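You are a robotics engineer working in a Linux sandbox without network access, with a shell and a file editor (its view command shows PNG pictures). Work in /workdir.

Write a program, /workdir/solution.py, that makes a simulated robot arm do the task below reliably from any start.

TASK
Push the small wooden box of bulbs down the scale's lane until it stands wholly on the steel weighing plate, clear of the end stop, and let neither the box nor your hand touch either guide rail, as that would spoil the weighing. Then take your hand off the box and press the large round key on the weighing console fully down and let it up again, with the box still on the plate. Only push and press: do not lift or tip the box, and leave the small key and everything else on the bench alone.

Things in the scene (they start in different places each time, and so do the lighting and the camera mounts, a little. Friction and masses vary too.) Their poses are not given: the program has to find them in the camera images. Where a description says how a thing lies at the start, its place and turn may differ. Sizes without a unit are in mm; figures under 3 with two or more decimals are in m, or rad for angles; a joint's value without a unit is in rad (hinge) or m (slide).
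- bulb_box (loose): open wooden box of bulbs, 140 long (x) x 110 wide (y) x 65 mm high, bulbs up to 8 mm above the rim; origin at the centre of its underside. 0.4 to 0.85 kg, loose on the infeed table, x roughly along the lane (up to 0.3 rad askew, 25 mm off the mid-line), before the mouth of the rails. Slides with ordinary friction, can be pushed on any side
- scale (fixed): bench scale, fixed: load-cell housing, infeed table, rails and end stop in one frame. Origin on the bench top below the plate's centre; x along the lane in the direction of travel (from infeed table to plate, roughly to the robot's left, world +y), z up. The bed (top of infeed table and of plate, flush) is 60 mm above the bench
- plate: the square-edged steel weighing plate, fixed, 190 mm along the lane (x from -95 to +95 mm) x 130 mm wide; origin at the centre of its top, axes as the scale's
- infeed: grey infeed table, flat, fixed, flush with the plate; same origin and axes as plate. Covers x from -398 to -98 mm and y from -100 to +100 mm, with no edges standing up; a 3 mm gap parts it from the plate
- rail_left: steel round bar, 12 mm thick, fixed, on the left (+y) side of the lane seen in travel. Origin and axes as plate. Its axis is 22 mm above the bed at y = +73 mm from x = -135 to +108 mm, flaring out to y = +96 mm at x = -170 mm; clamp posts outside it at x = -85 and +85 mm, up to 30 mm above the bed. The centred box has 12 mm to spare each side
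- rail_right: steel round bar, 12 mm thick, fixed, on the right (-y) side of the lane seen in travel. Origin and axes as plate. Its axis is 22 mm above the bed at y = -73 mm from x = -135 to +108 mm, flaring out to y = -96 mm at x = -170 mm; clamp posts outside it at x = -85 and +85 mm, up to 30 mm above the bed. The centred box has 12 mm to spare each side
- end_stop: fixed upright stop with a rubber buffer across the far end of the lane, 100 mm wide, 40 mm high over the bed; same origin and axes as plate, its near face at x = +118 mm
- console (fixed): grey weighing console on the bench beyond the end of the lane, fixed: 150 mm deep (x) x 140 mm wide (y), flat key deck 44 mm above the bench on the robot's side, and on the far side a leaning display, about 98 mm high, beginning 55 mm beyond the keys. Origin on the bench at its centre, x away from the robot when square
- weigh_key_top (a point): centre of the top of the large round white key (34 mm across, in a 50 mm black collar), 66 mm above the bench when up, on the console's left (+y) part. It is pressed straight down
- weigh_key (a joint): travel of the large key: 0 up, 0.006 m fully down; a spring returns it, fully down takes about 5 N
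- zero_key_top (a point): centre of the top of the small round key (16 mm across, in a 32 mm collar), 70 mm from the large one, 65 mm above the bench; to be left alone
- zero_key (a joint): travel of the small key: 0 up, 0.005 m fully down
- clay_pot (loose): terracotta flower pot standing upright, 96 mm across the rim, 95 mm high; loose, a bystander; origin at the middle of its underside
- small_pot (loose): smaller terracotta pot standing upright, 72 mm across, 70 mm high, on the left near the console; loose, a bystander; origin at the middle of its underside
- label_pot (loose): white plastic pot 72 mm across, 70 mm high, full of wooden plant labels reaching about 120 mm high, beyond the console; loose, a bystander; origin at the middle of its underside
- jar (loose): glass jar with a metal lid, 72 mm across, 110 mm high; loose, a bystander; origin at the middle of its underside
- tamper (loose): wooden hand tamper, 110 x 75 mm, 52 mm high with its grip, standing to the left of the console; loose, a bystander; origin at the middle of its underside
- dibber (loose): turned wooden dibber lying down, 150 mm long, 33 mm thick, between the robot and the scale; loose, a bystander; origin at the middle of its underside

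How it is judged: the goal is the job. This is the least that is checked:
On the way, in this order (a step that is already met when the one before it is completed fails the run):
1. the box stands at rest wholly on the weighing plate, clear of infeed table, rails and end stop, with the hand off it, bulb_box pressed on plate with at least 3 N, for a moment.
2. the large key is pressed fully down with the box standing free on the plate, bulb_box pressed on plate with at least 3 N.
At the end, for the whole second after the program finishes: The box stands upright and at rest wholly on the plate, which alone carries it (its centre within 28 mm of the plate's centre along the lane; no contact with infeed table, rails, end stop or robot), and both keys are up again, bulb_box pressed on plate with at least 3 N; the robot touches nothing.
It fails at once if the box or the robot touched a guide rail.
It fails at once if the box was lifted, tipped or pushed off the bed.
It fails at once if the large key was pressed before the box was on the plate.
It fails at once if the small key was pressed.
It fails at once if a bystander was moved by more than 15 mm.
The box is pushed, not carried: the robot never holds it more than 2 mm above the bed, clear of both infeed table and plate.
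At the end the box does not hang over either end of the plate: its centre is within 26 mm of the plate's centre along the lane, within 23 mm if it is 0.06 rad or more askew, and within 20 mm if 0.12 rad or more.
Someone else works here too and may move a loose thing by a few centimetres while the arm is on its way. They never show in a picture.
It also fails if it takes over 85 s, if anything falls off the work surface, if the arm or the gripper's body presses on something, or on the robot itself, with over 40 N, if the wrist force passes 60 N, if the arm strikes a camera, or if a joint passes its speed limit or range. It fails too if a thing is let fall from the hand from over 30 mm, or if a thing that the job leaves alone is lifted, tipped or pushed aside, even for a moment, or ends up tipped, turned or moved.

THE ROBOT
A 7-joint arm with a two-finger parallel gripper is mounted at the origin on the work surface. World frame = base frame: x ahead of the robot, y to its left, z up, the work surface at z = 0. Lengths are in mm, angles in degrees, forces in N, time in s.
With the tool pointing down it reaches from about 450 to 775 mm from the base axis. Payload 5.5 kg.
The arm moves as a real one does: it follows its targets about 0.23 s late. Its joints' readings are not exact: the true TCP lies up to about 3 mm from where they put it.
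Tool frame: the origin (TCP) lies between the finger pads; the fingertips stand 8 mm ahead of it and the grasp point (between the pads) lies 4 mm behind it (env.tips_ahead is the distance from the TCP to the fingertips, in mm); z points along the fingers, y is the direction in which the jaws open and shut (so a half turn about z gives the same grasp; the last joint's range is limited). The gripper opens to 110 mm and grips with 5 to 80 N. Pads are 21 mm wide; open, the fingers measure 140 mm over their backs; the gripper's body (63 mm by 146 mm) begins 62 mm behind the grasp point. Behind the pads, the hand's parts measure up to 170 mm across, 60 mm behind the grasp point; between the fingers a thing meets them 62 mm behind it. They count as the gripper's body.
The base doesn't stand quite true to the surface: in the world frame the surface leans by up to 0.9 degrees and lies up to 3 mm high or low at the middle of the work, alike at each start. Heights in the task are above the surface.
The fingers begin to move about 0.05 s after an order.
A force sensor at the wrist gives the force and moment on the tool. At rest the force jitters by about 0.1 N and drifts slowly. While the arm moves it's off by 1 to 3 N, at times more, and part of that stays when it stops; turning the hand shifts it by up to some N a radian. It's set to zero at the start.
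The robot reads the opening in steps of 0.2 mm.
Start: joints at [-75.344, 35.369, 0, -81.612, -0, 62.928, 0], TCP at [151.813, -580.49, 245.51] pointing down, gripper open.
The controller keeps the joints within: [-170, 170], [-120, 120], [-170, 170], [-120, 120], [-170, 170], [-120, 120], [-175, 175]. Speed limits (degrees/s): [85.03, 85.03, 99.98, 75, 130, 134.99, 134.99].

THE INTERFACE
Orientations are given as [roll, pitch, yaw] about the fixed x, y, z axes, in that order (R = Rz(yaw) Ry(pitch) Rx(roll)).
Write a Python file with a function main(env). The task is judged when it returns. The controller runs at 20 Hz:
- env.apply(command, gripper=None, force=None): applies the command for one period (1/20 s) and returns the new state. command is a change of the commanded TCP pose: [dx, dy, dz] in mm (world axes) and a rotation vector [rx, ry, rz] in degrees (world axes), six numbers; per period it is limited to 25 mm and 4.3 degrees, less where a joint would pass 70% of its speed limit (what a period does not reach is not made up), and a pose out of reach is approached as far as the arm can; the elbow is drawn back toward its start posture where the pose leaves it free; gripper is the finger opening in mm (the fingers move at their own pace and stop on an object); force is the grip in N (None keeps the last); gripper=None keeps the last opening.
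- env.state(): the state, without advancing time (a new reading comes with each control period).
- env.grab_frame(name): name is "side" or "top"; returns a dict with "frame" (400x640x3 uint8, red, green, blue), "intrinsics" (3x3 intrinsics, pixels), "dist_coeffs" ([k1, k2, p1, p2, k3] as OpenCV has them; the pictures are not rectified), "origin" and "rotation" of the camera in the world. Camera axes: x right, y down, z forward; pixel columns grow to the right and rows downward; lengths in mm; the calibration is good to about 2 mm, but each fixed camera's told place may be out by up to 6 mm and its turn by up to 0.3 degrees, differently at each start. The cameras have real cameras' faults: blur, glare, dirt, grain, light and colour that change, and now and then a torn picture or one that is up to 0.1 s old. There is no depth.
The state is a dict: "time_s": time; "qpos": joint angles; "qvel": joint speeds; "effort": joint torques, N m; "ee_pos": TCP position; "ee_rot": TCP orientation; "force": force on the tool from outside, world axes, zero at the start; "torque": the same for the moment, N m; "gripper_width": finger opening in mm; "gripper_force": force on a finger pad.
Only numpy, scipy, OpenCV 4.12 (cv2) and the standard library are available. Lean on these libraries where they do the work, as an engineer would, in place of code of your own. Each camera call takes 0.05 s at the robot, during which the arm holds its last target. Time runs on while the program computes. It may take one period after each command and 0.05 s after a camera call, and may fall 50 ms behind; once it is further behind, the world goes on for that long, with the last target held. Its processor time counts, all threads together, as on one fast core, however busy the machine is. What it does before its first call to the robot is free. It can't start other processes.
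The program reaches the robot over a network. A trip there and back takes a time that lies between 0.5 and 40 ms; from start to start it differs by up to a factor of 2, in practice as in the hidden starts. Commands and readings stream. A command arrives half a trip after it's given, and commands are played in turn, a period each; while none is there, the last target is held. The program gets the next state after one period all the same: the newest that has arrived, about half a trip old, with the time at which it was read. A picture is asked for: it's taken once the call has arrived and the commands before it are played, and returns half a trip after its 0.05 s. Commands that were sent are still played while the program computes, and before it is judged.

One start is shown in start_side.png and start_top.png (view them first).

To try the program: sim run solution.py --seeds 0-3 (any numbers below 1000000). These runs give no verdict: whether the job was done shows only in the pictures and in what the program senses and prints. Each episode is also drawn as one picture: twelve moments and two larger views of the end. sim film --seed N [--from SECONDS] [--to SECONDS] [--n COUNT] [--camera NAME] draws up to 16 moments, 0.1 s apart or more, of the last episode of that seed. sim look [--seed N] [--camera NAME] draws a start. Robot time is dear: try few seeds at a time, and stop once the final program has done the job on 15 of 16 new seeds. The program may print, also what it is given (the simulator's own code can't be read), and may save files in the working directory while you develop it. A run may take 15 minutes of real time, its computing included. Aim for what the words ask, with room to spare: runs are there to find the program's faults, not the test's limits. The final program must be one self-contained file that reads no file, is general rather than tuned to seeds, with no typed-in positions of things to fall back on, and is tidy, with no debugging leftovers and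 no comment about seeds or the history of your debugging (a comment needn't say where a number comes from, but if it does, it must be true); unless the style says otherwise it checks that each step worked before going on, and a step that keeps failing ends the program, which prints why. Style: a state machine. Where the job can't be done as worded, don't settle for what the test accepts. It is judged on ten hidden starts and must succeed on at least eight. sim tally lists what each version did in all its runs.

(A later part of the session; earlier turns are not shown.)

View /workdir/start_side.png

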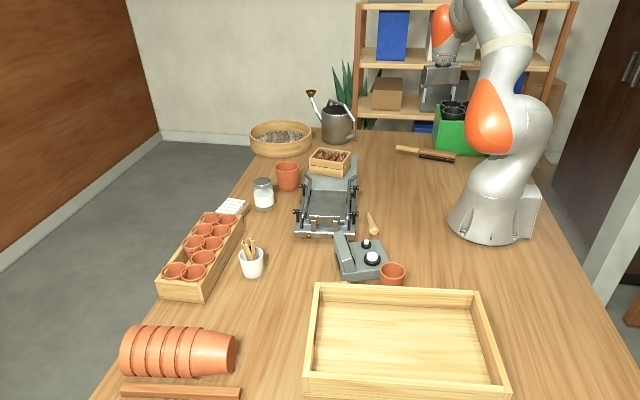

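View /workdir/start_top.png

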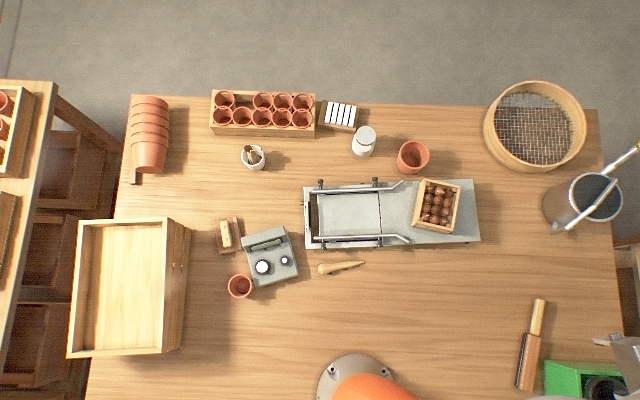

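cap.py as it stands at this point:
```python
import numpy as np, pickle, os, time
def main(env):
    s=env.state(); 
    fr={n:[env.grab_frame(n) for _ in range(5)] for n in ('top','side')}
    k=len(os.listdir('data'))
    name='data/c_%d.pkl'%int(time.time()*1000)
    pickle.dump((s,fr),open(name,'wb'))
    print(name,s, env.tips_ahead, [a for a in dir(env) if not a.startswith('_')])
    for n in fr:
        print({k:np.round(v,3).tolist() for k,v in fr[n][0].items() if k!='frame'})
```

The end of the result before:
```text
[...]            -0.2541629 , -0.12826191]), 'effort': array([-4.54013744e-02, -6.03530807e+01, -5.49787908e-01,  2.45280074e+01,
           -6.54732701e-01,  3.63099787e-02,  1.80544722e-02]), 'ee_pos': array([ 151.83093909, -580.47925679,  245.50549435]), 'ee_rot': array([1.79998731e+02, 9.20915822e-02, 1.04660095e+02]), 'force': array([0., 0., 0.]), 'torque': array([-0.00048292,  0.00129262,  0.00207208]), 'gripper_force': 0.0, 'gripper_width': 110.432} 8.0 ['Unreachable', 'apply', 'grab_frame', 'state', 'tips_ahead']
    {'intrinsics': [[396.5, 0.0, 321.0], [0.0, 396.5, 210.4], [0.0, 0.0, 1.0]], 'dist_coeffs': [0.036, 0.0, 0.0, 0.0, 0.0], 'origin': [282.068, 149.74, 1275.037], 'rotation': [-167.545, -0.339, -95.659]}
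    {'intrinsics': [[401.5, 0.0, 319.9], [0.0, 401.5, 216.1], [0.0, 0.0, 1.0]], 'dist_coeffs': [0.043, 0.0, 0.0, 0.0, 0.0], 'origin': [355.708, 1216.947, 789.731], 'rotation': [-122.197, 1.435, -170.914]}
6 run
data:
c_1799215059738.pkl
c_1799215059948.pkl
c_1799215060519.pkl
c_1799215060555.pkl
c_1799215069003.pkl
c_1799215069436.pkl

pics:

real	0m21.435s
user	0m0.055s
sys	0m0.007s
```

```bash
cd /workdir; cd data; mv c_1799215060555.pkl s0.pkl; mv c_1799215060519.pkl s1.pkl; mv c_1799215059948.pkl s2.pkl; mv c_1799215059738.pkl s3.pkl; mv c_1799215069436.pkl s4.pkl; mv c_1799215069003.pkl s5.pkl; cd ..
cat > v1.py <<'E'
import pickle,cv2,numpy as np
T=[];S=[]
for i in range(6):
    s,fr=pickle.load(open(f'data/s{i}.pkl','rb'))
    t=np.median([f['frame'] for f in fr['top']],0).astype(np.uint8)
    T.append(cv2.resize(t[120:320,190:530],None,fx=2.8,fy=2.8,interpolation=cv2.INTER_CUBIC))
    t=np.median([f['frame'] for f in fr['side']],0).astype(np.uint8)
    S.append(cv2.resize(t[120:310,240:420],None,fx=3.5,fy=3.5,interpolation=cv2.INTER_CUBIC))
cv2.imwrite('pics/T.png',np.vstack([np.hstack(T[i:i+2]) for i in (0,2,4)])[...,::-1])
cv2.imwrite('pics/S.png',np.vstack([np.hstack(S[i:i+3]) for i in (0,3)])[...,::-1])
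E
python3 v1.py
```

View /workdir/pics/T.png

View /workdir/pics/S.png

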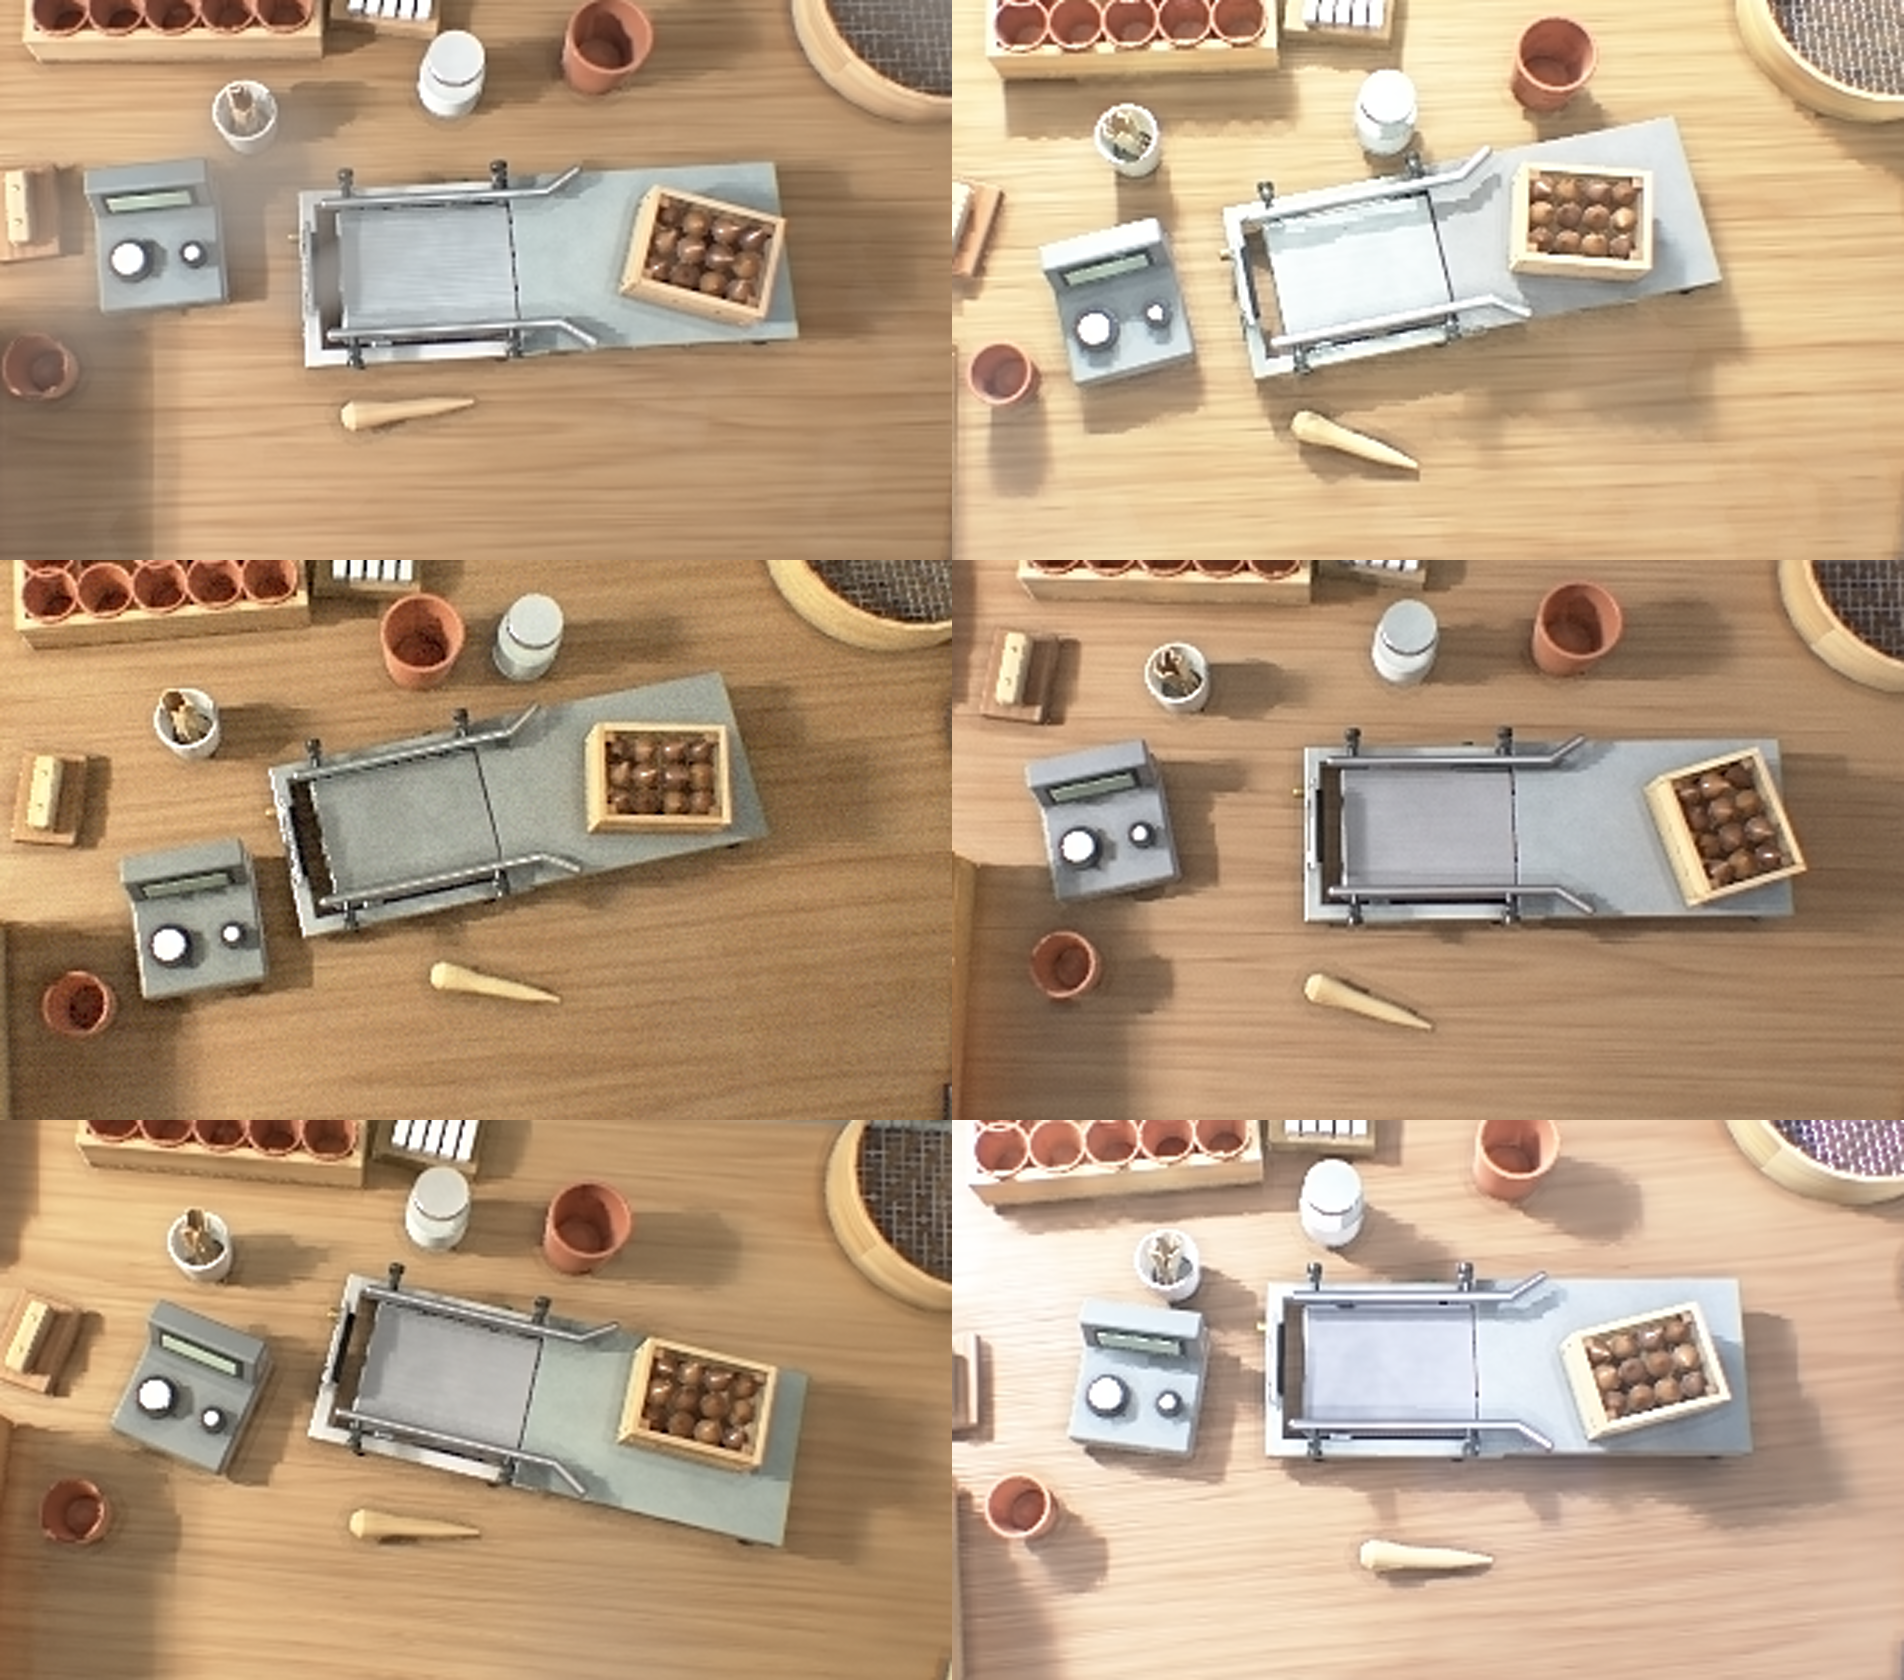

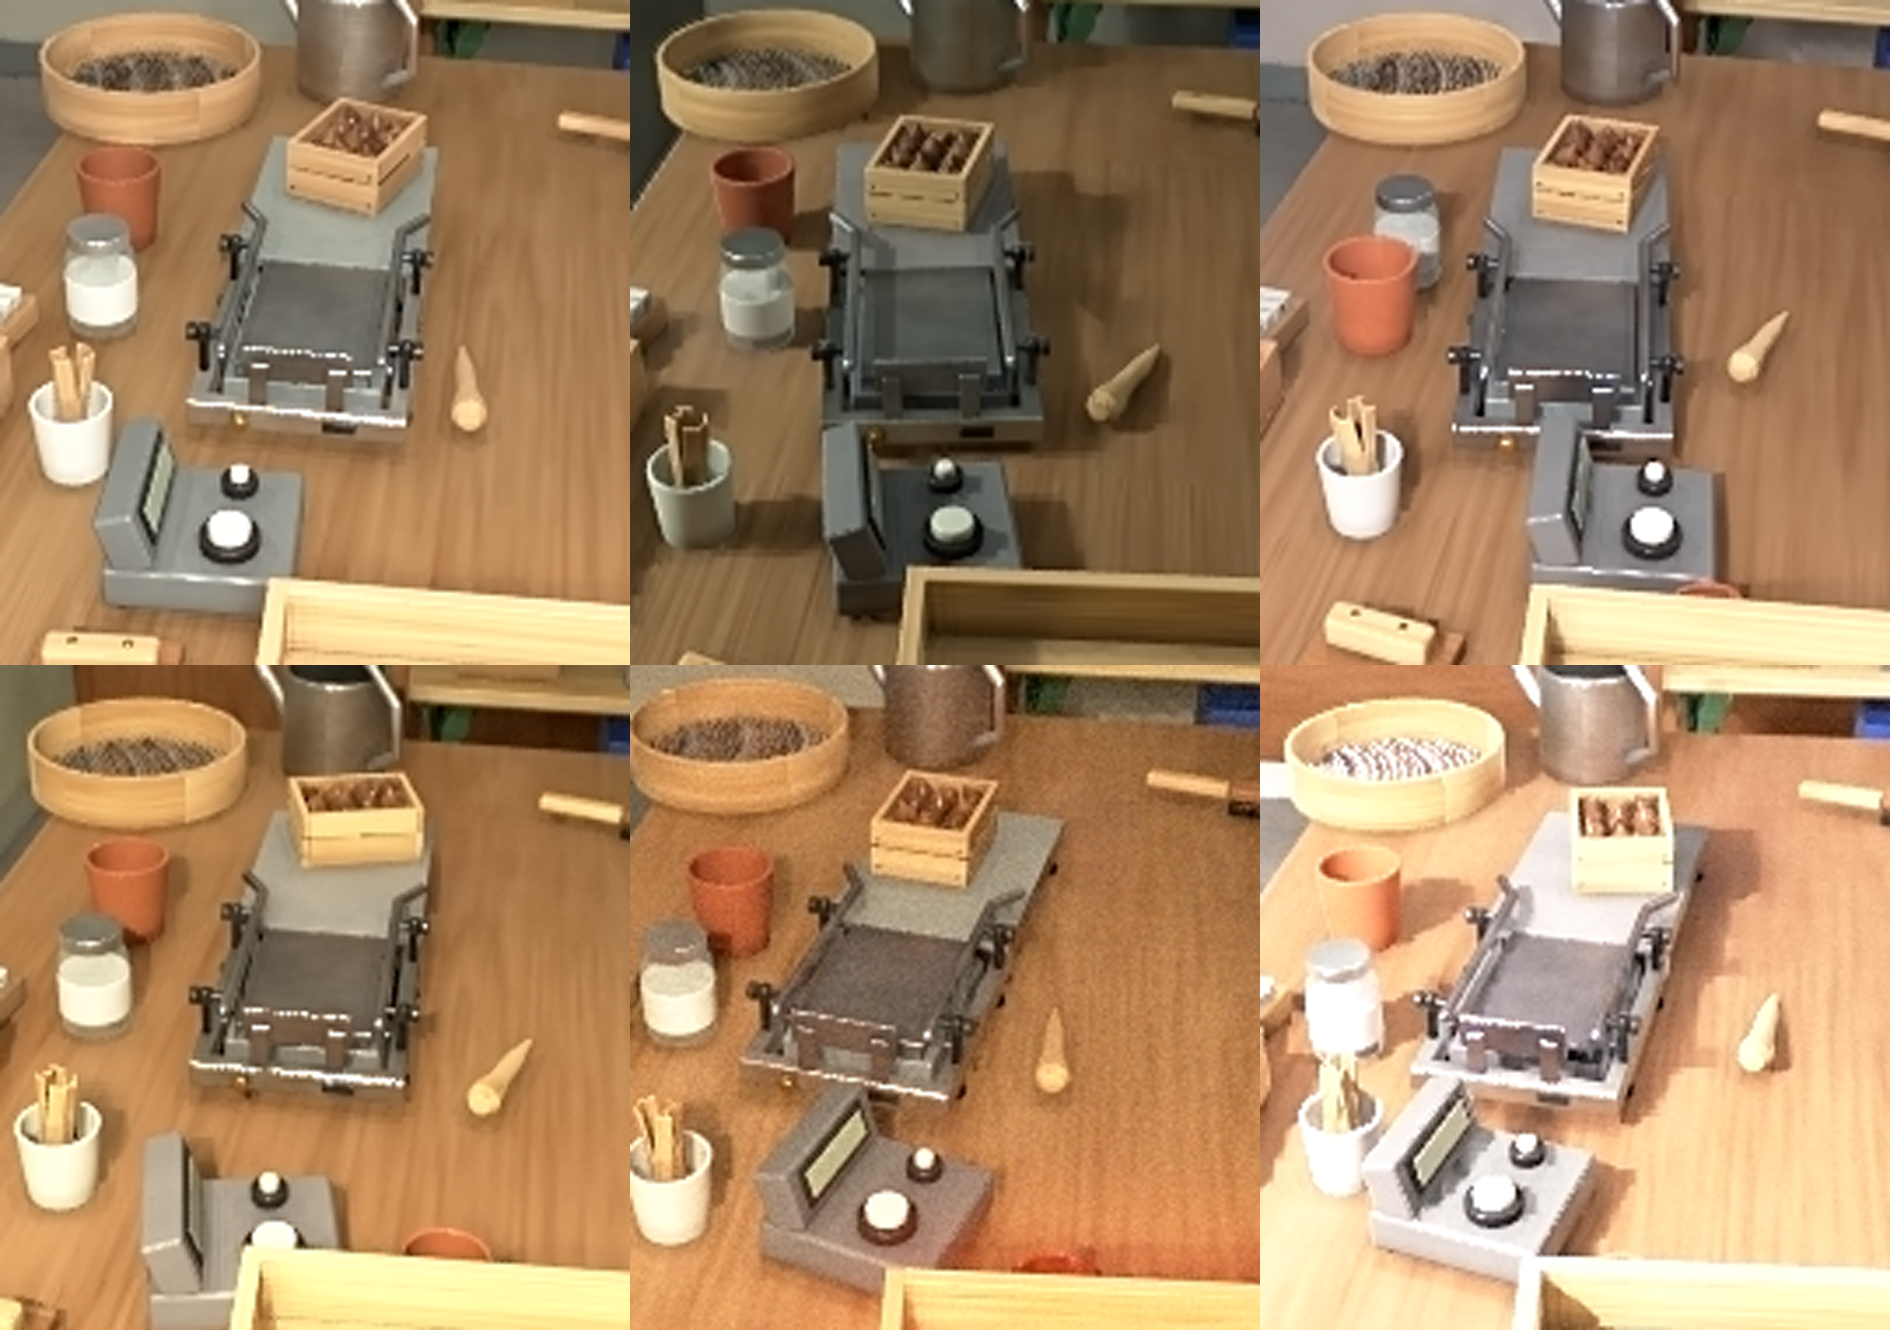

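```bash
cd /workdir; cat > common.py <<'E'
import pickle,cv2,numpy as np
from scipy.spatial.transform import Rotation as Ro
def load(i):
    return pickle.load(open(f'data/s{i}.pkl','rb'))
def proj(f,P):
    R=Ro.from_euler('xyz',f['rotation'],degrees=True).as_matrix()
    c=(P-np.array(f['origin']))@R
    x=c[...,:2]/c[...,2:]; r2=(x**2).sum(-1,keepdims=True)
    x=x*(1+f['dist_coeffs'][0]*r2); K=np.array(f['intrinsics'])
    return x*[K[0,0],K[1,1]]+K[:2,2]
E
cat > v2.py <<'E'
from common import *
out=[]
for i in (0,3,5):
    s,fr=load(i); f=fr['top'][0]
    t=np.mean([f['frame'] for f in fr['top']],0).astype(np.uint8)
    Y,X=np.meshgrid(np.arange(450,-500,-0.5),np.arange(760,460,-0.5))
    uv=proj(f,np.stack([X,Y,0*X+60],-1)).astype(np.float32)
    out.append(cv2.remap(t,uv[...,0],uv[...,1],cv2.INTER_CUBIC))
cv2.imwrite('pics/T.png',np.vstack(out)[...,::-1])
E
python3 v2.py
```

View /workdir/pics/T.png

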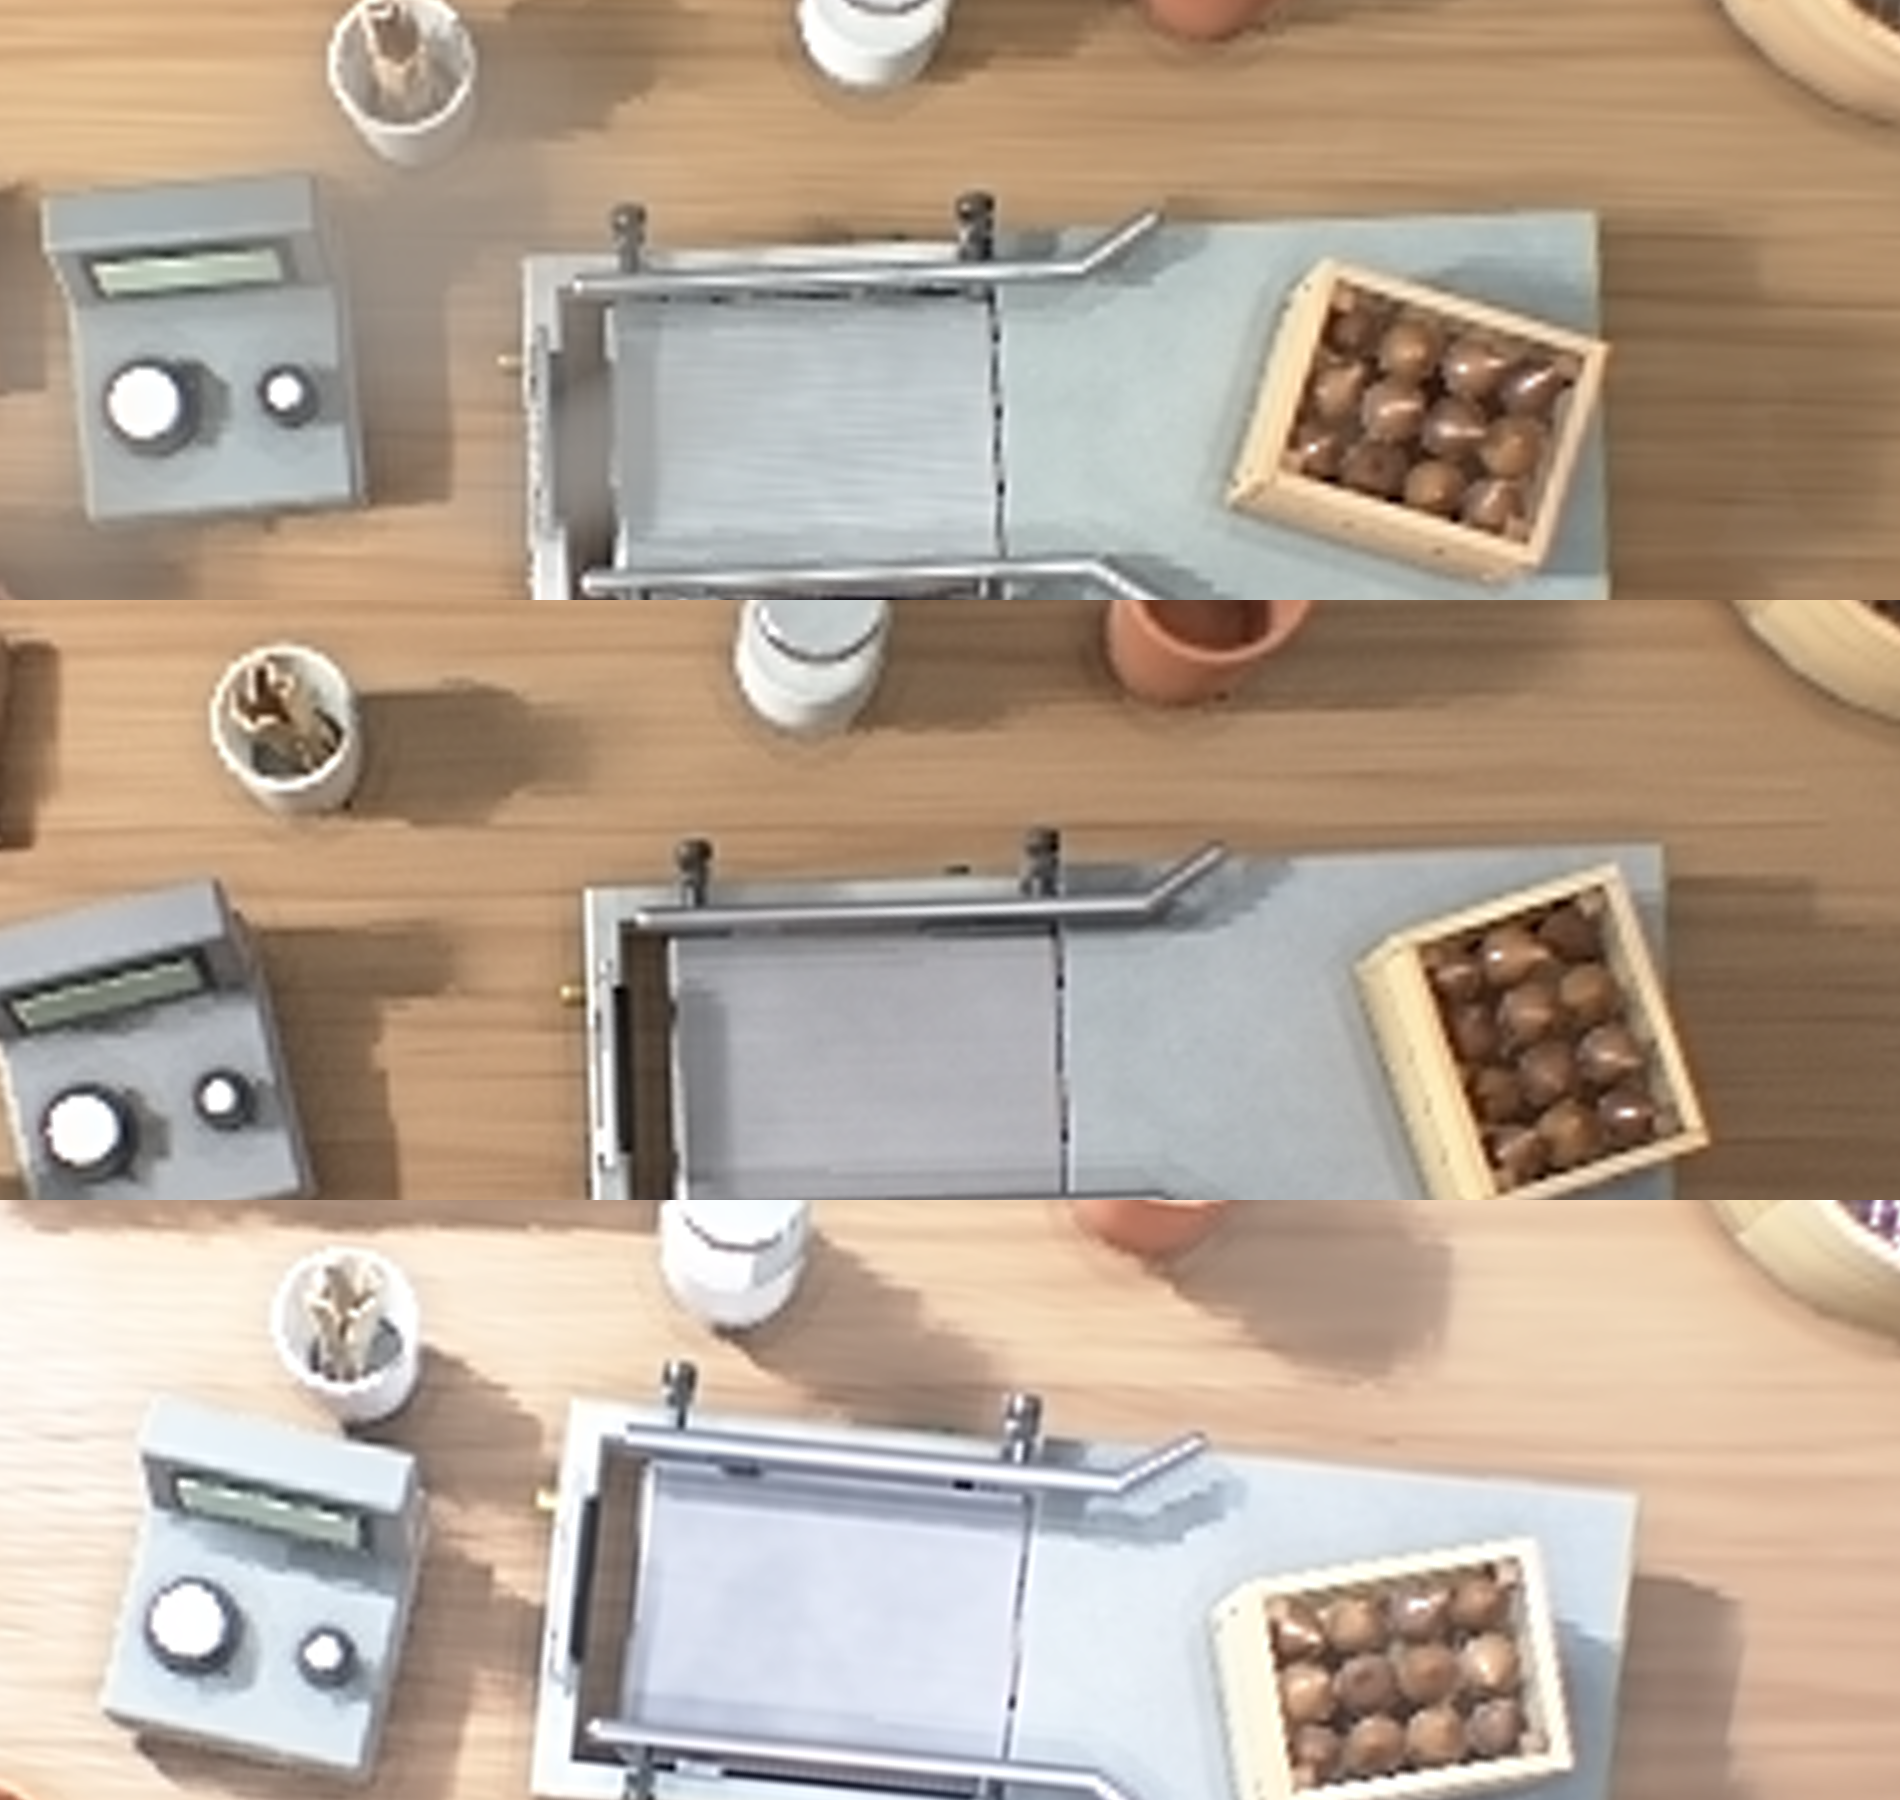

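```bash
cd /workdir; time sim look --seed 6 --camera top; for i in $(seq 7 37); do sim look --seed $i --camera top >/dev/null; done; ls pics
```

```text
picture: /workdir/pics/look_1.png
S.png
T.png
look_1.png
look_10.png
look_11.png
look_12.png
look_13.png
look_14.png
look_15.png
look_16.png
look_17.png
look_18.png
look_19.png
look_2.png
look_20.png
look_21.png
look_22.png
look_23.png
look_24.png
look_25.png
look_26.png
look_27.png
look_28.png
look_29.png
look_3.png
look_30.png
look_31.png
look_32.png
look_4.png
look_5.png
look_6.png
look_7.png
look_8.png
look_9.png

real	0m4.851s
user	0m0.041s
sys	0m0.015s
```

```bash
cd /workdir; cat > v3.py <<'E'
import cv2,numpy as np
T=[]
for i in range(1,33):
    t=cv2.imread(f'pics/look_{i}.png')
    c=cv2.resize(t[110:310,200:530],None,fx=1.45,fy=1.45,interpolation=cv2.INTER_CUBIC)
    cv2.putText(c,str(i+5),(5,20),0,.7,(255,0,0),2);T.append(c)
print(t.shape)
cv2.imwrite('pics/T.png',np.vstack([np.hstack(T[i:i+4]) for i in range(0,16,4)]))
cv2.imwrite('pics/S.png',np.vstack([np.hstack(T[i:i+4]) for i in range(16,32,4)]))
E
python3 v3.py
```

View /workdir/pics/T.png

View /workdir/pics/S.png

```text
(400, 640, 3)
```

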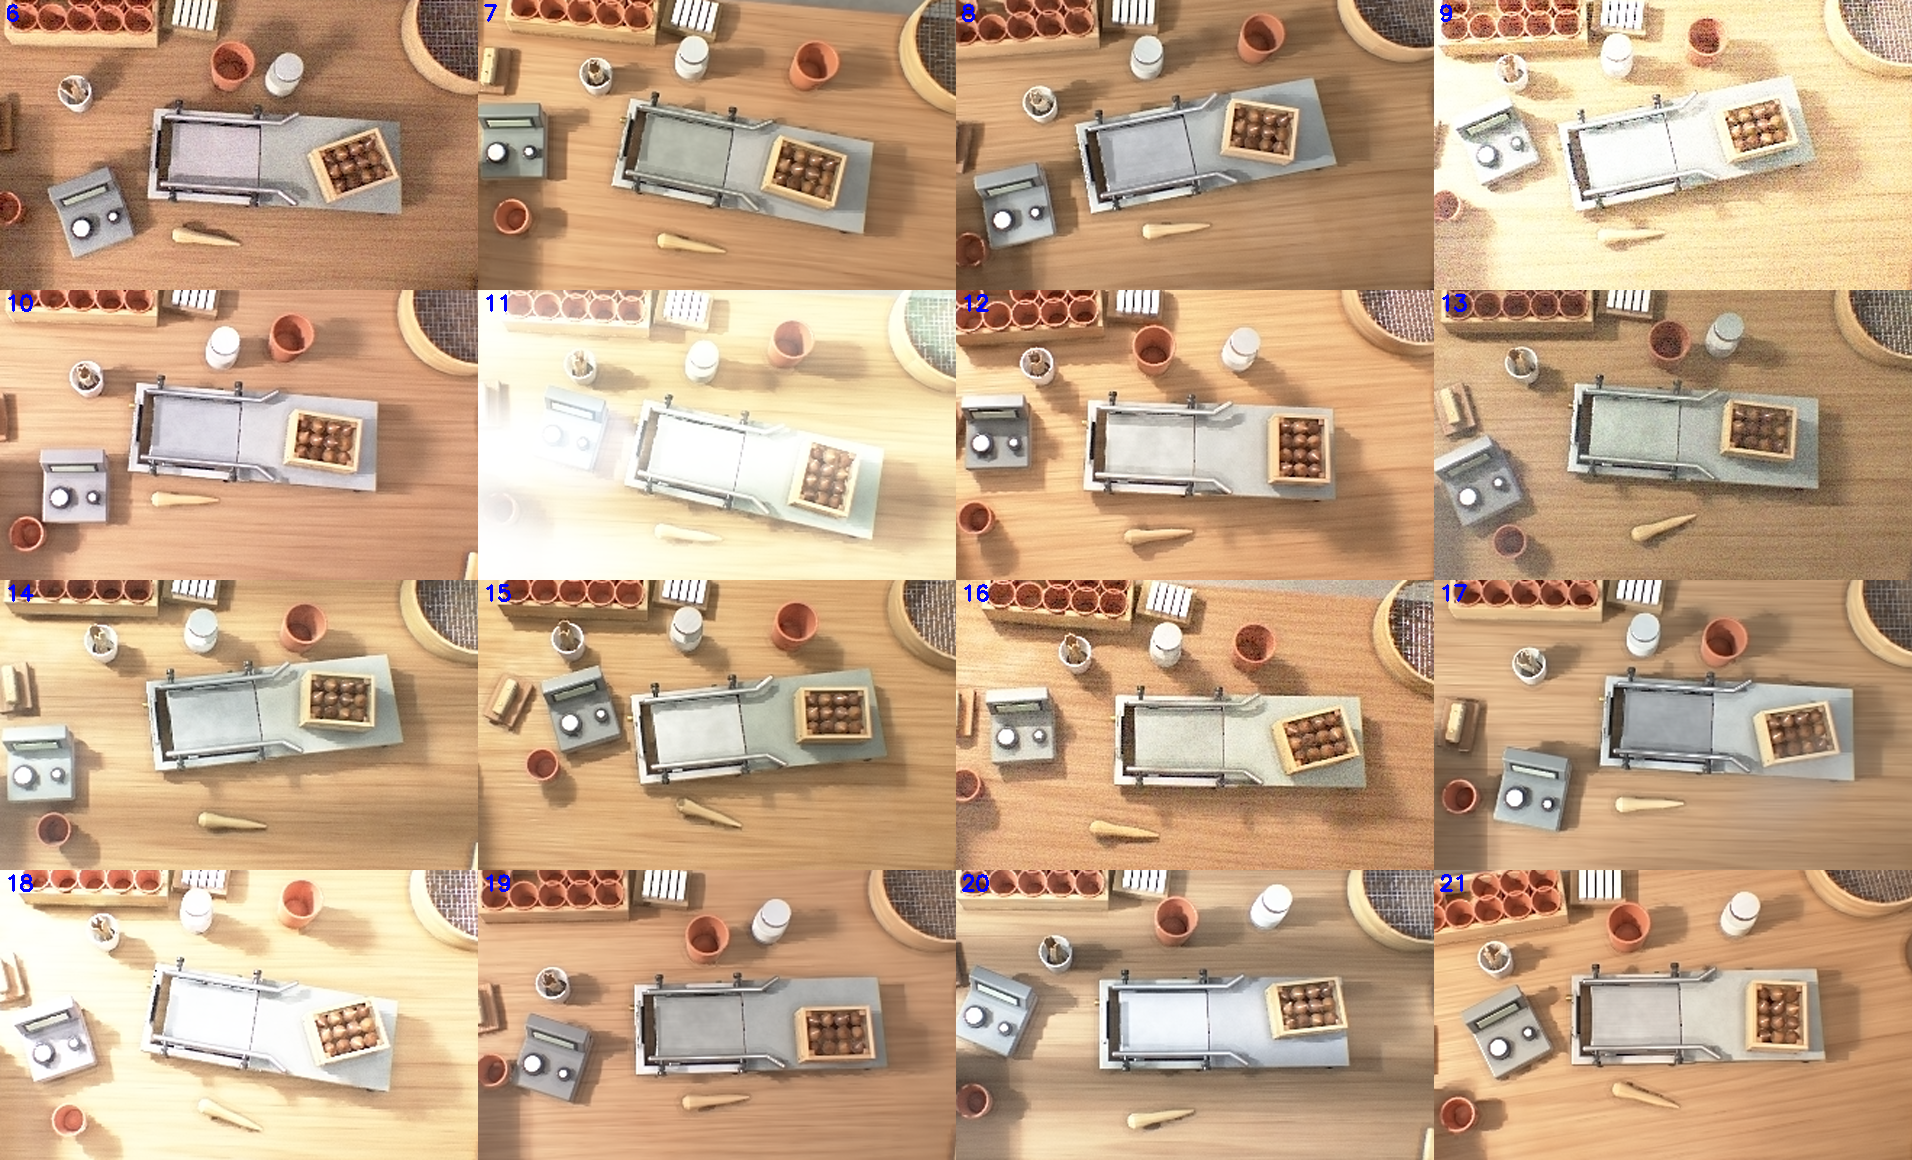

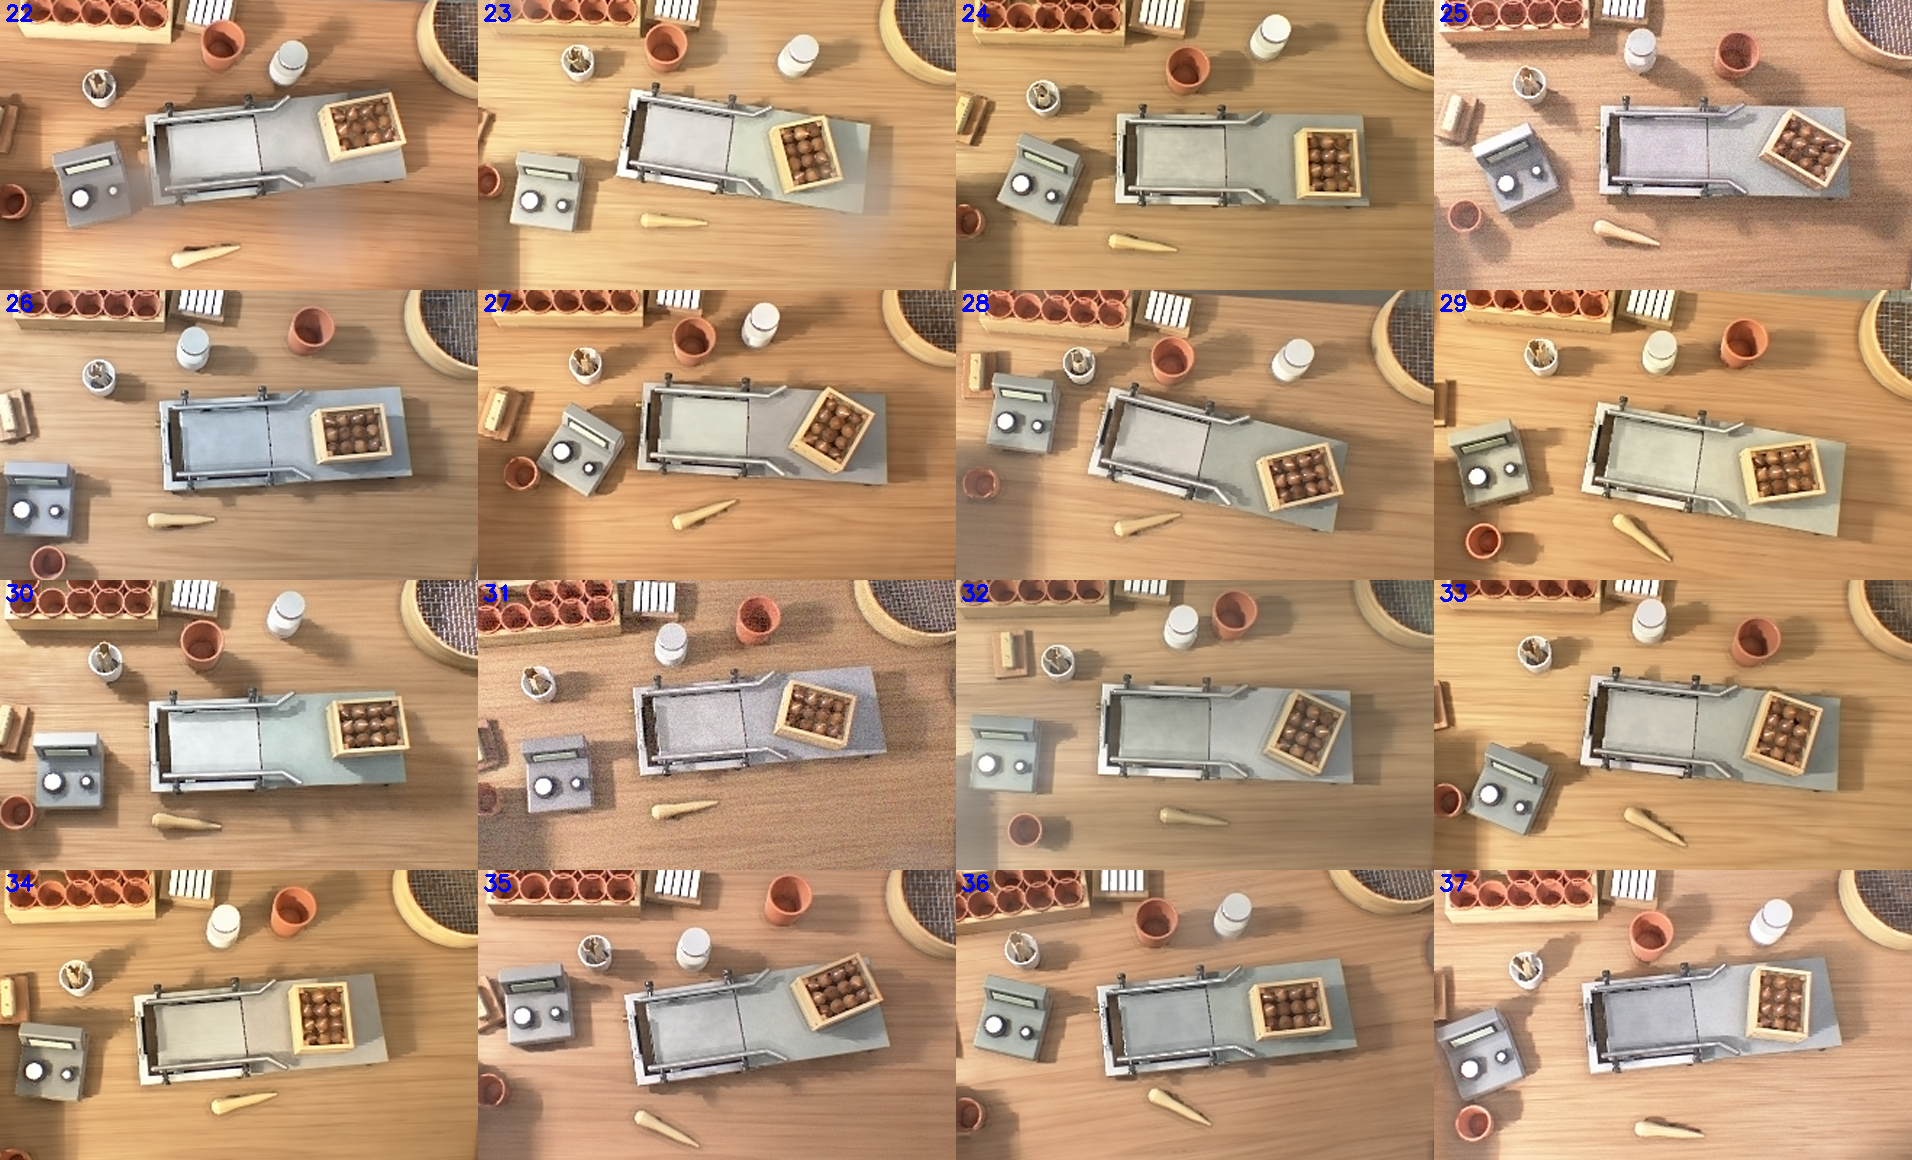

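```bash
cd /workdir; cat > cap.py <<'E'
import numpy as np, pickle, os, time
def main(env):
    s=env.state(); 
    fr={n:[env.grab_frame(n) for _ in range(5)] for n in ('top','side')}
    name='data/c_%d.pkl'%int(time.time()*1e6)
    pickle.dump((s,fr),open(name,'wb'))
    print(name)
E
cat > ren.py <<'E'
import sys,re,os
seed=None
for l in sys.stdin:
    m=re.match(r'seed (\d+)',l)
    if m: seed=m.group(1)
    m=re.search(r'(data/(\w)_\d+\.pkl)',l)
    if m: os.rename(m.group(1),f"data/{'s' if m.group(2)=='c' else m.group(2)}{seed}.pkl")
    else: print(l,end='')
E
for s in 9 11-13 18 20 22-23 31 35; do sim run cap.py --seeds $s | python3 ren.py >/dev/null; done; ls data
cat > hand.py <<'E'
import numpy as np, pickle, time
from scipy.spatial.transform import Rotation as Ro
def main(env):
    s=env.state(); p=np.array(s['ee_pos']); R=Ro.from_euler('xyz',s['ee_rot'],degrees=True)
    log=[];shots=[]
    def go(q,yaw,T,g):
        nonlocal p,R
        R1=Ro.from_euler('xyz',[180,0,yaw],degrees=True); rv=(R1*R.inv()).as_rotvec(degrees=True)
        n=int(T*20); u=np.linspace(0,1,n+1); u=u*u*(3-2*u); d=np.array(q)-p
        for k in np.diff(u):
            s=env.apply(np.r_[d*k,rv*k],gripper=g); p=p+d*k; log.append((p.copy(),s))
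        R=R1
        for _ in range(16): s=env.apply(np.zeros(6)); log.append((p.copy(),s))
        print(q,yaw,np.round(s['ee_pos'],1),np.round(s['ee_rot'],1),np.round(s['qpos']),np.round(s['force'],2),s['gripper_width'])
        shots.append((s,{n:[env.grab_frame(n) for _ in range(3)] for n in ('top','side')}))
    go([600,-400,260],90,2,60)
    go([600,-250,220],90,1,60)
    go([600,-250,220],180,2,60)
    go([600,100,400],180,2,60)
    go([420,600,450],180,3,60)
    go([420,600,450],90,2,60)
    go([420,600,450],90,.5,0)
    name='data/h_%d.pkl'%int(time.time()*1e6)
    pickle.dump((log,shots),open(name,'wb')); print(name)
E
sim run hand.py --seeds 3 | python3 ren.py
```

```text
s0.pkl
s1.pkl
s11.pkl
s12.pkl
s13.pkl
s18.pkl
s2.pkl
s20.pkl
s22.pkl
s23.pkl
s3.pkl
s31.pkl
s35.pkl
s4.pkl
s5.pkl
s9.pkl
seed 3: ran (21.98 s)
  peaks (forces smoothed over 0.04 s; joint_speed as a share of its limit): {'wrist_N': 1.39, 'joint_speed': 0.62}
  printed:
    [600, -400, 260] 90 [ 599.9 -400.   260. ] [-180.    0.   90.] [-34.  52.   0. -50.  -0.  78.  56.] [-0.12 -0.33 -0.42] 60.032000000000004
    [600, -250, 220] 90 [ 600. -250.  220.] [180.  -0.  90.] [-23.  43.   0. -72.  -0.  65.  68.] [-0.17 -0.08 -0.08] 60.032000000000004
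    [600, -250, 220] 180 [ 600. -250.  220.] [180.  -0. 180.] [-29.  44.  11. -72.  -8.  65. -17.] [-0.32 -0.22 -0.22] 60.032000000000004
    [600, 100, 400] 180 [600. 100. 400.] [-180.    0. -180.] [  5.  30.   7. -67.  -3.  83.  12.] [-0.31 -0.1  -0.28] 60.032000000000004
    [420, 600, 450] 180 [420. 600. 450.] [-180.    0. -180.] [ 55.  60.   3.  -7.  -3. 113.  55.] [-0.37 -0.15 -0.27] 60.032000000000004
    [420, 600, 450] 90 [420.  600.  449.9] [-180.    0.   90.] [ 55.  60.  -1.  -7.   1. 113. 145.] [ 0.32 -0.4  -0.18] 60.032000000000004
    [420, 600, 450] 90 [420. 600. 450.] [-180.    0.   90.] [ 55.  60.  -0.  -7.   0. 113. 145.] [ 0.23 -0.37 -0.23] 0.448
seed 3 drawn, picture: /workdir/pics/film_17_3.png
1 run
```

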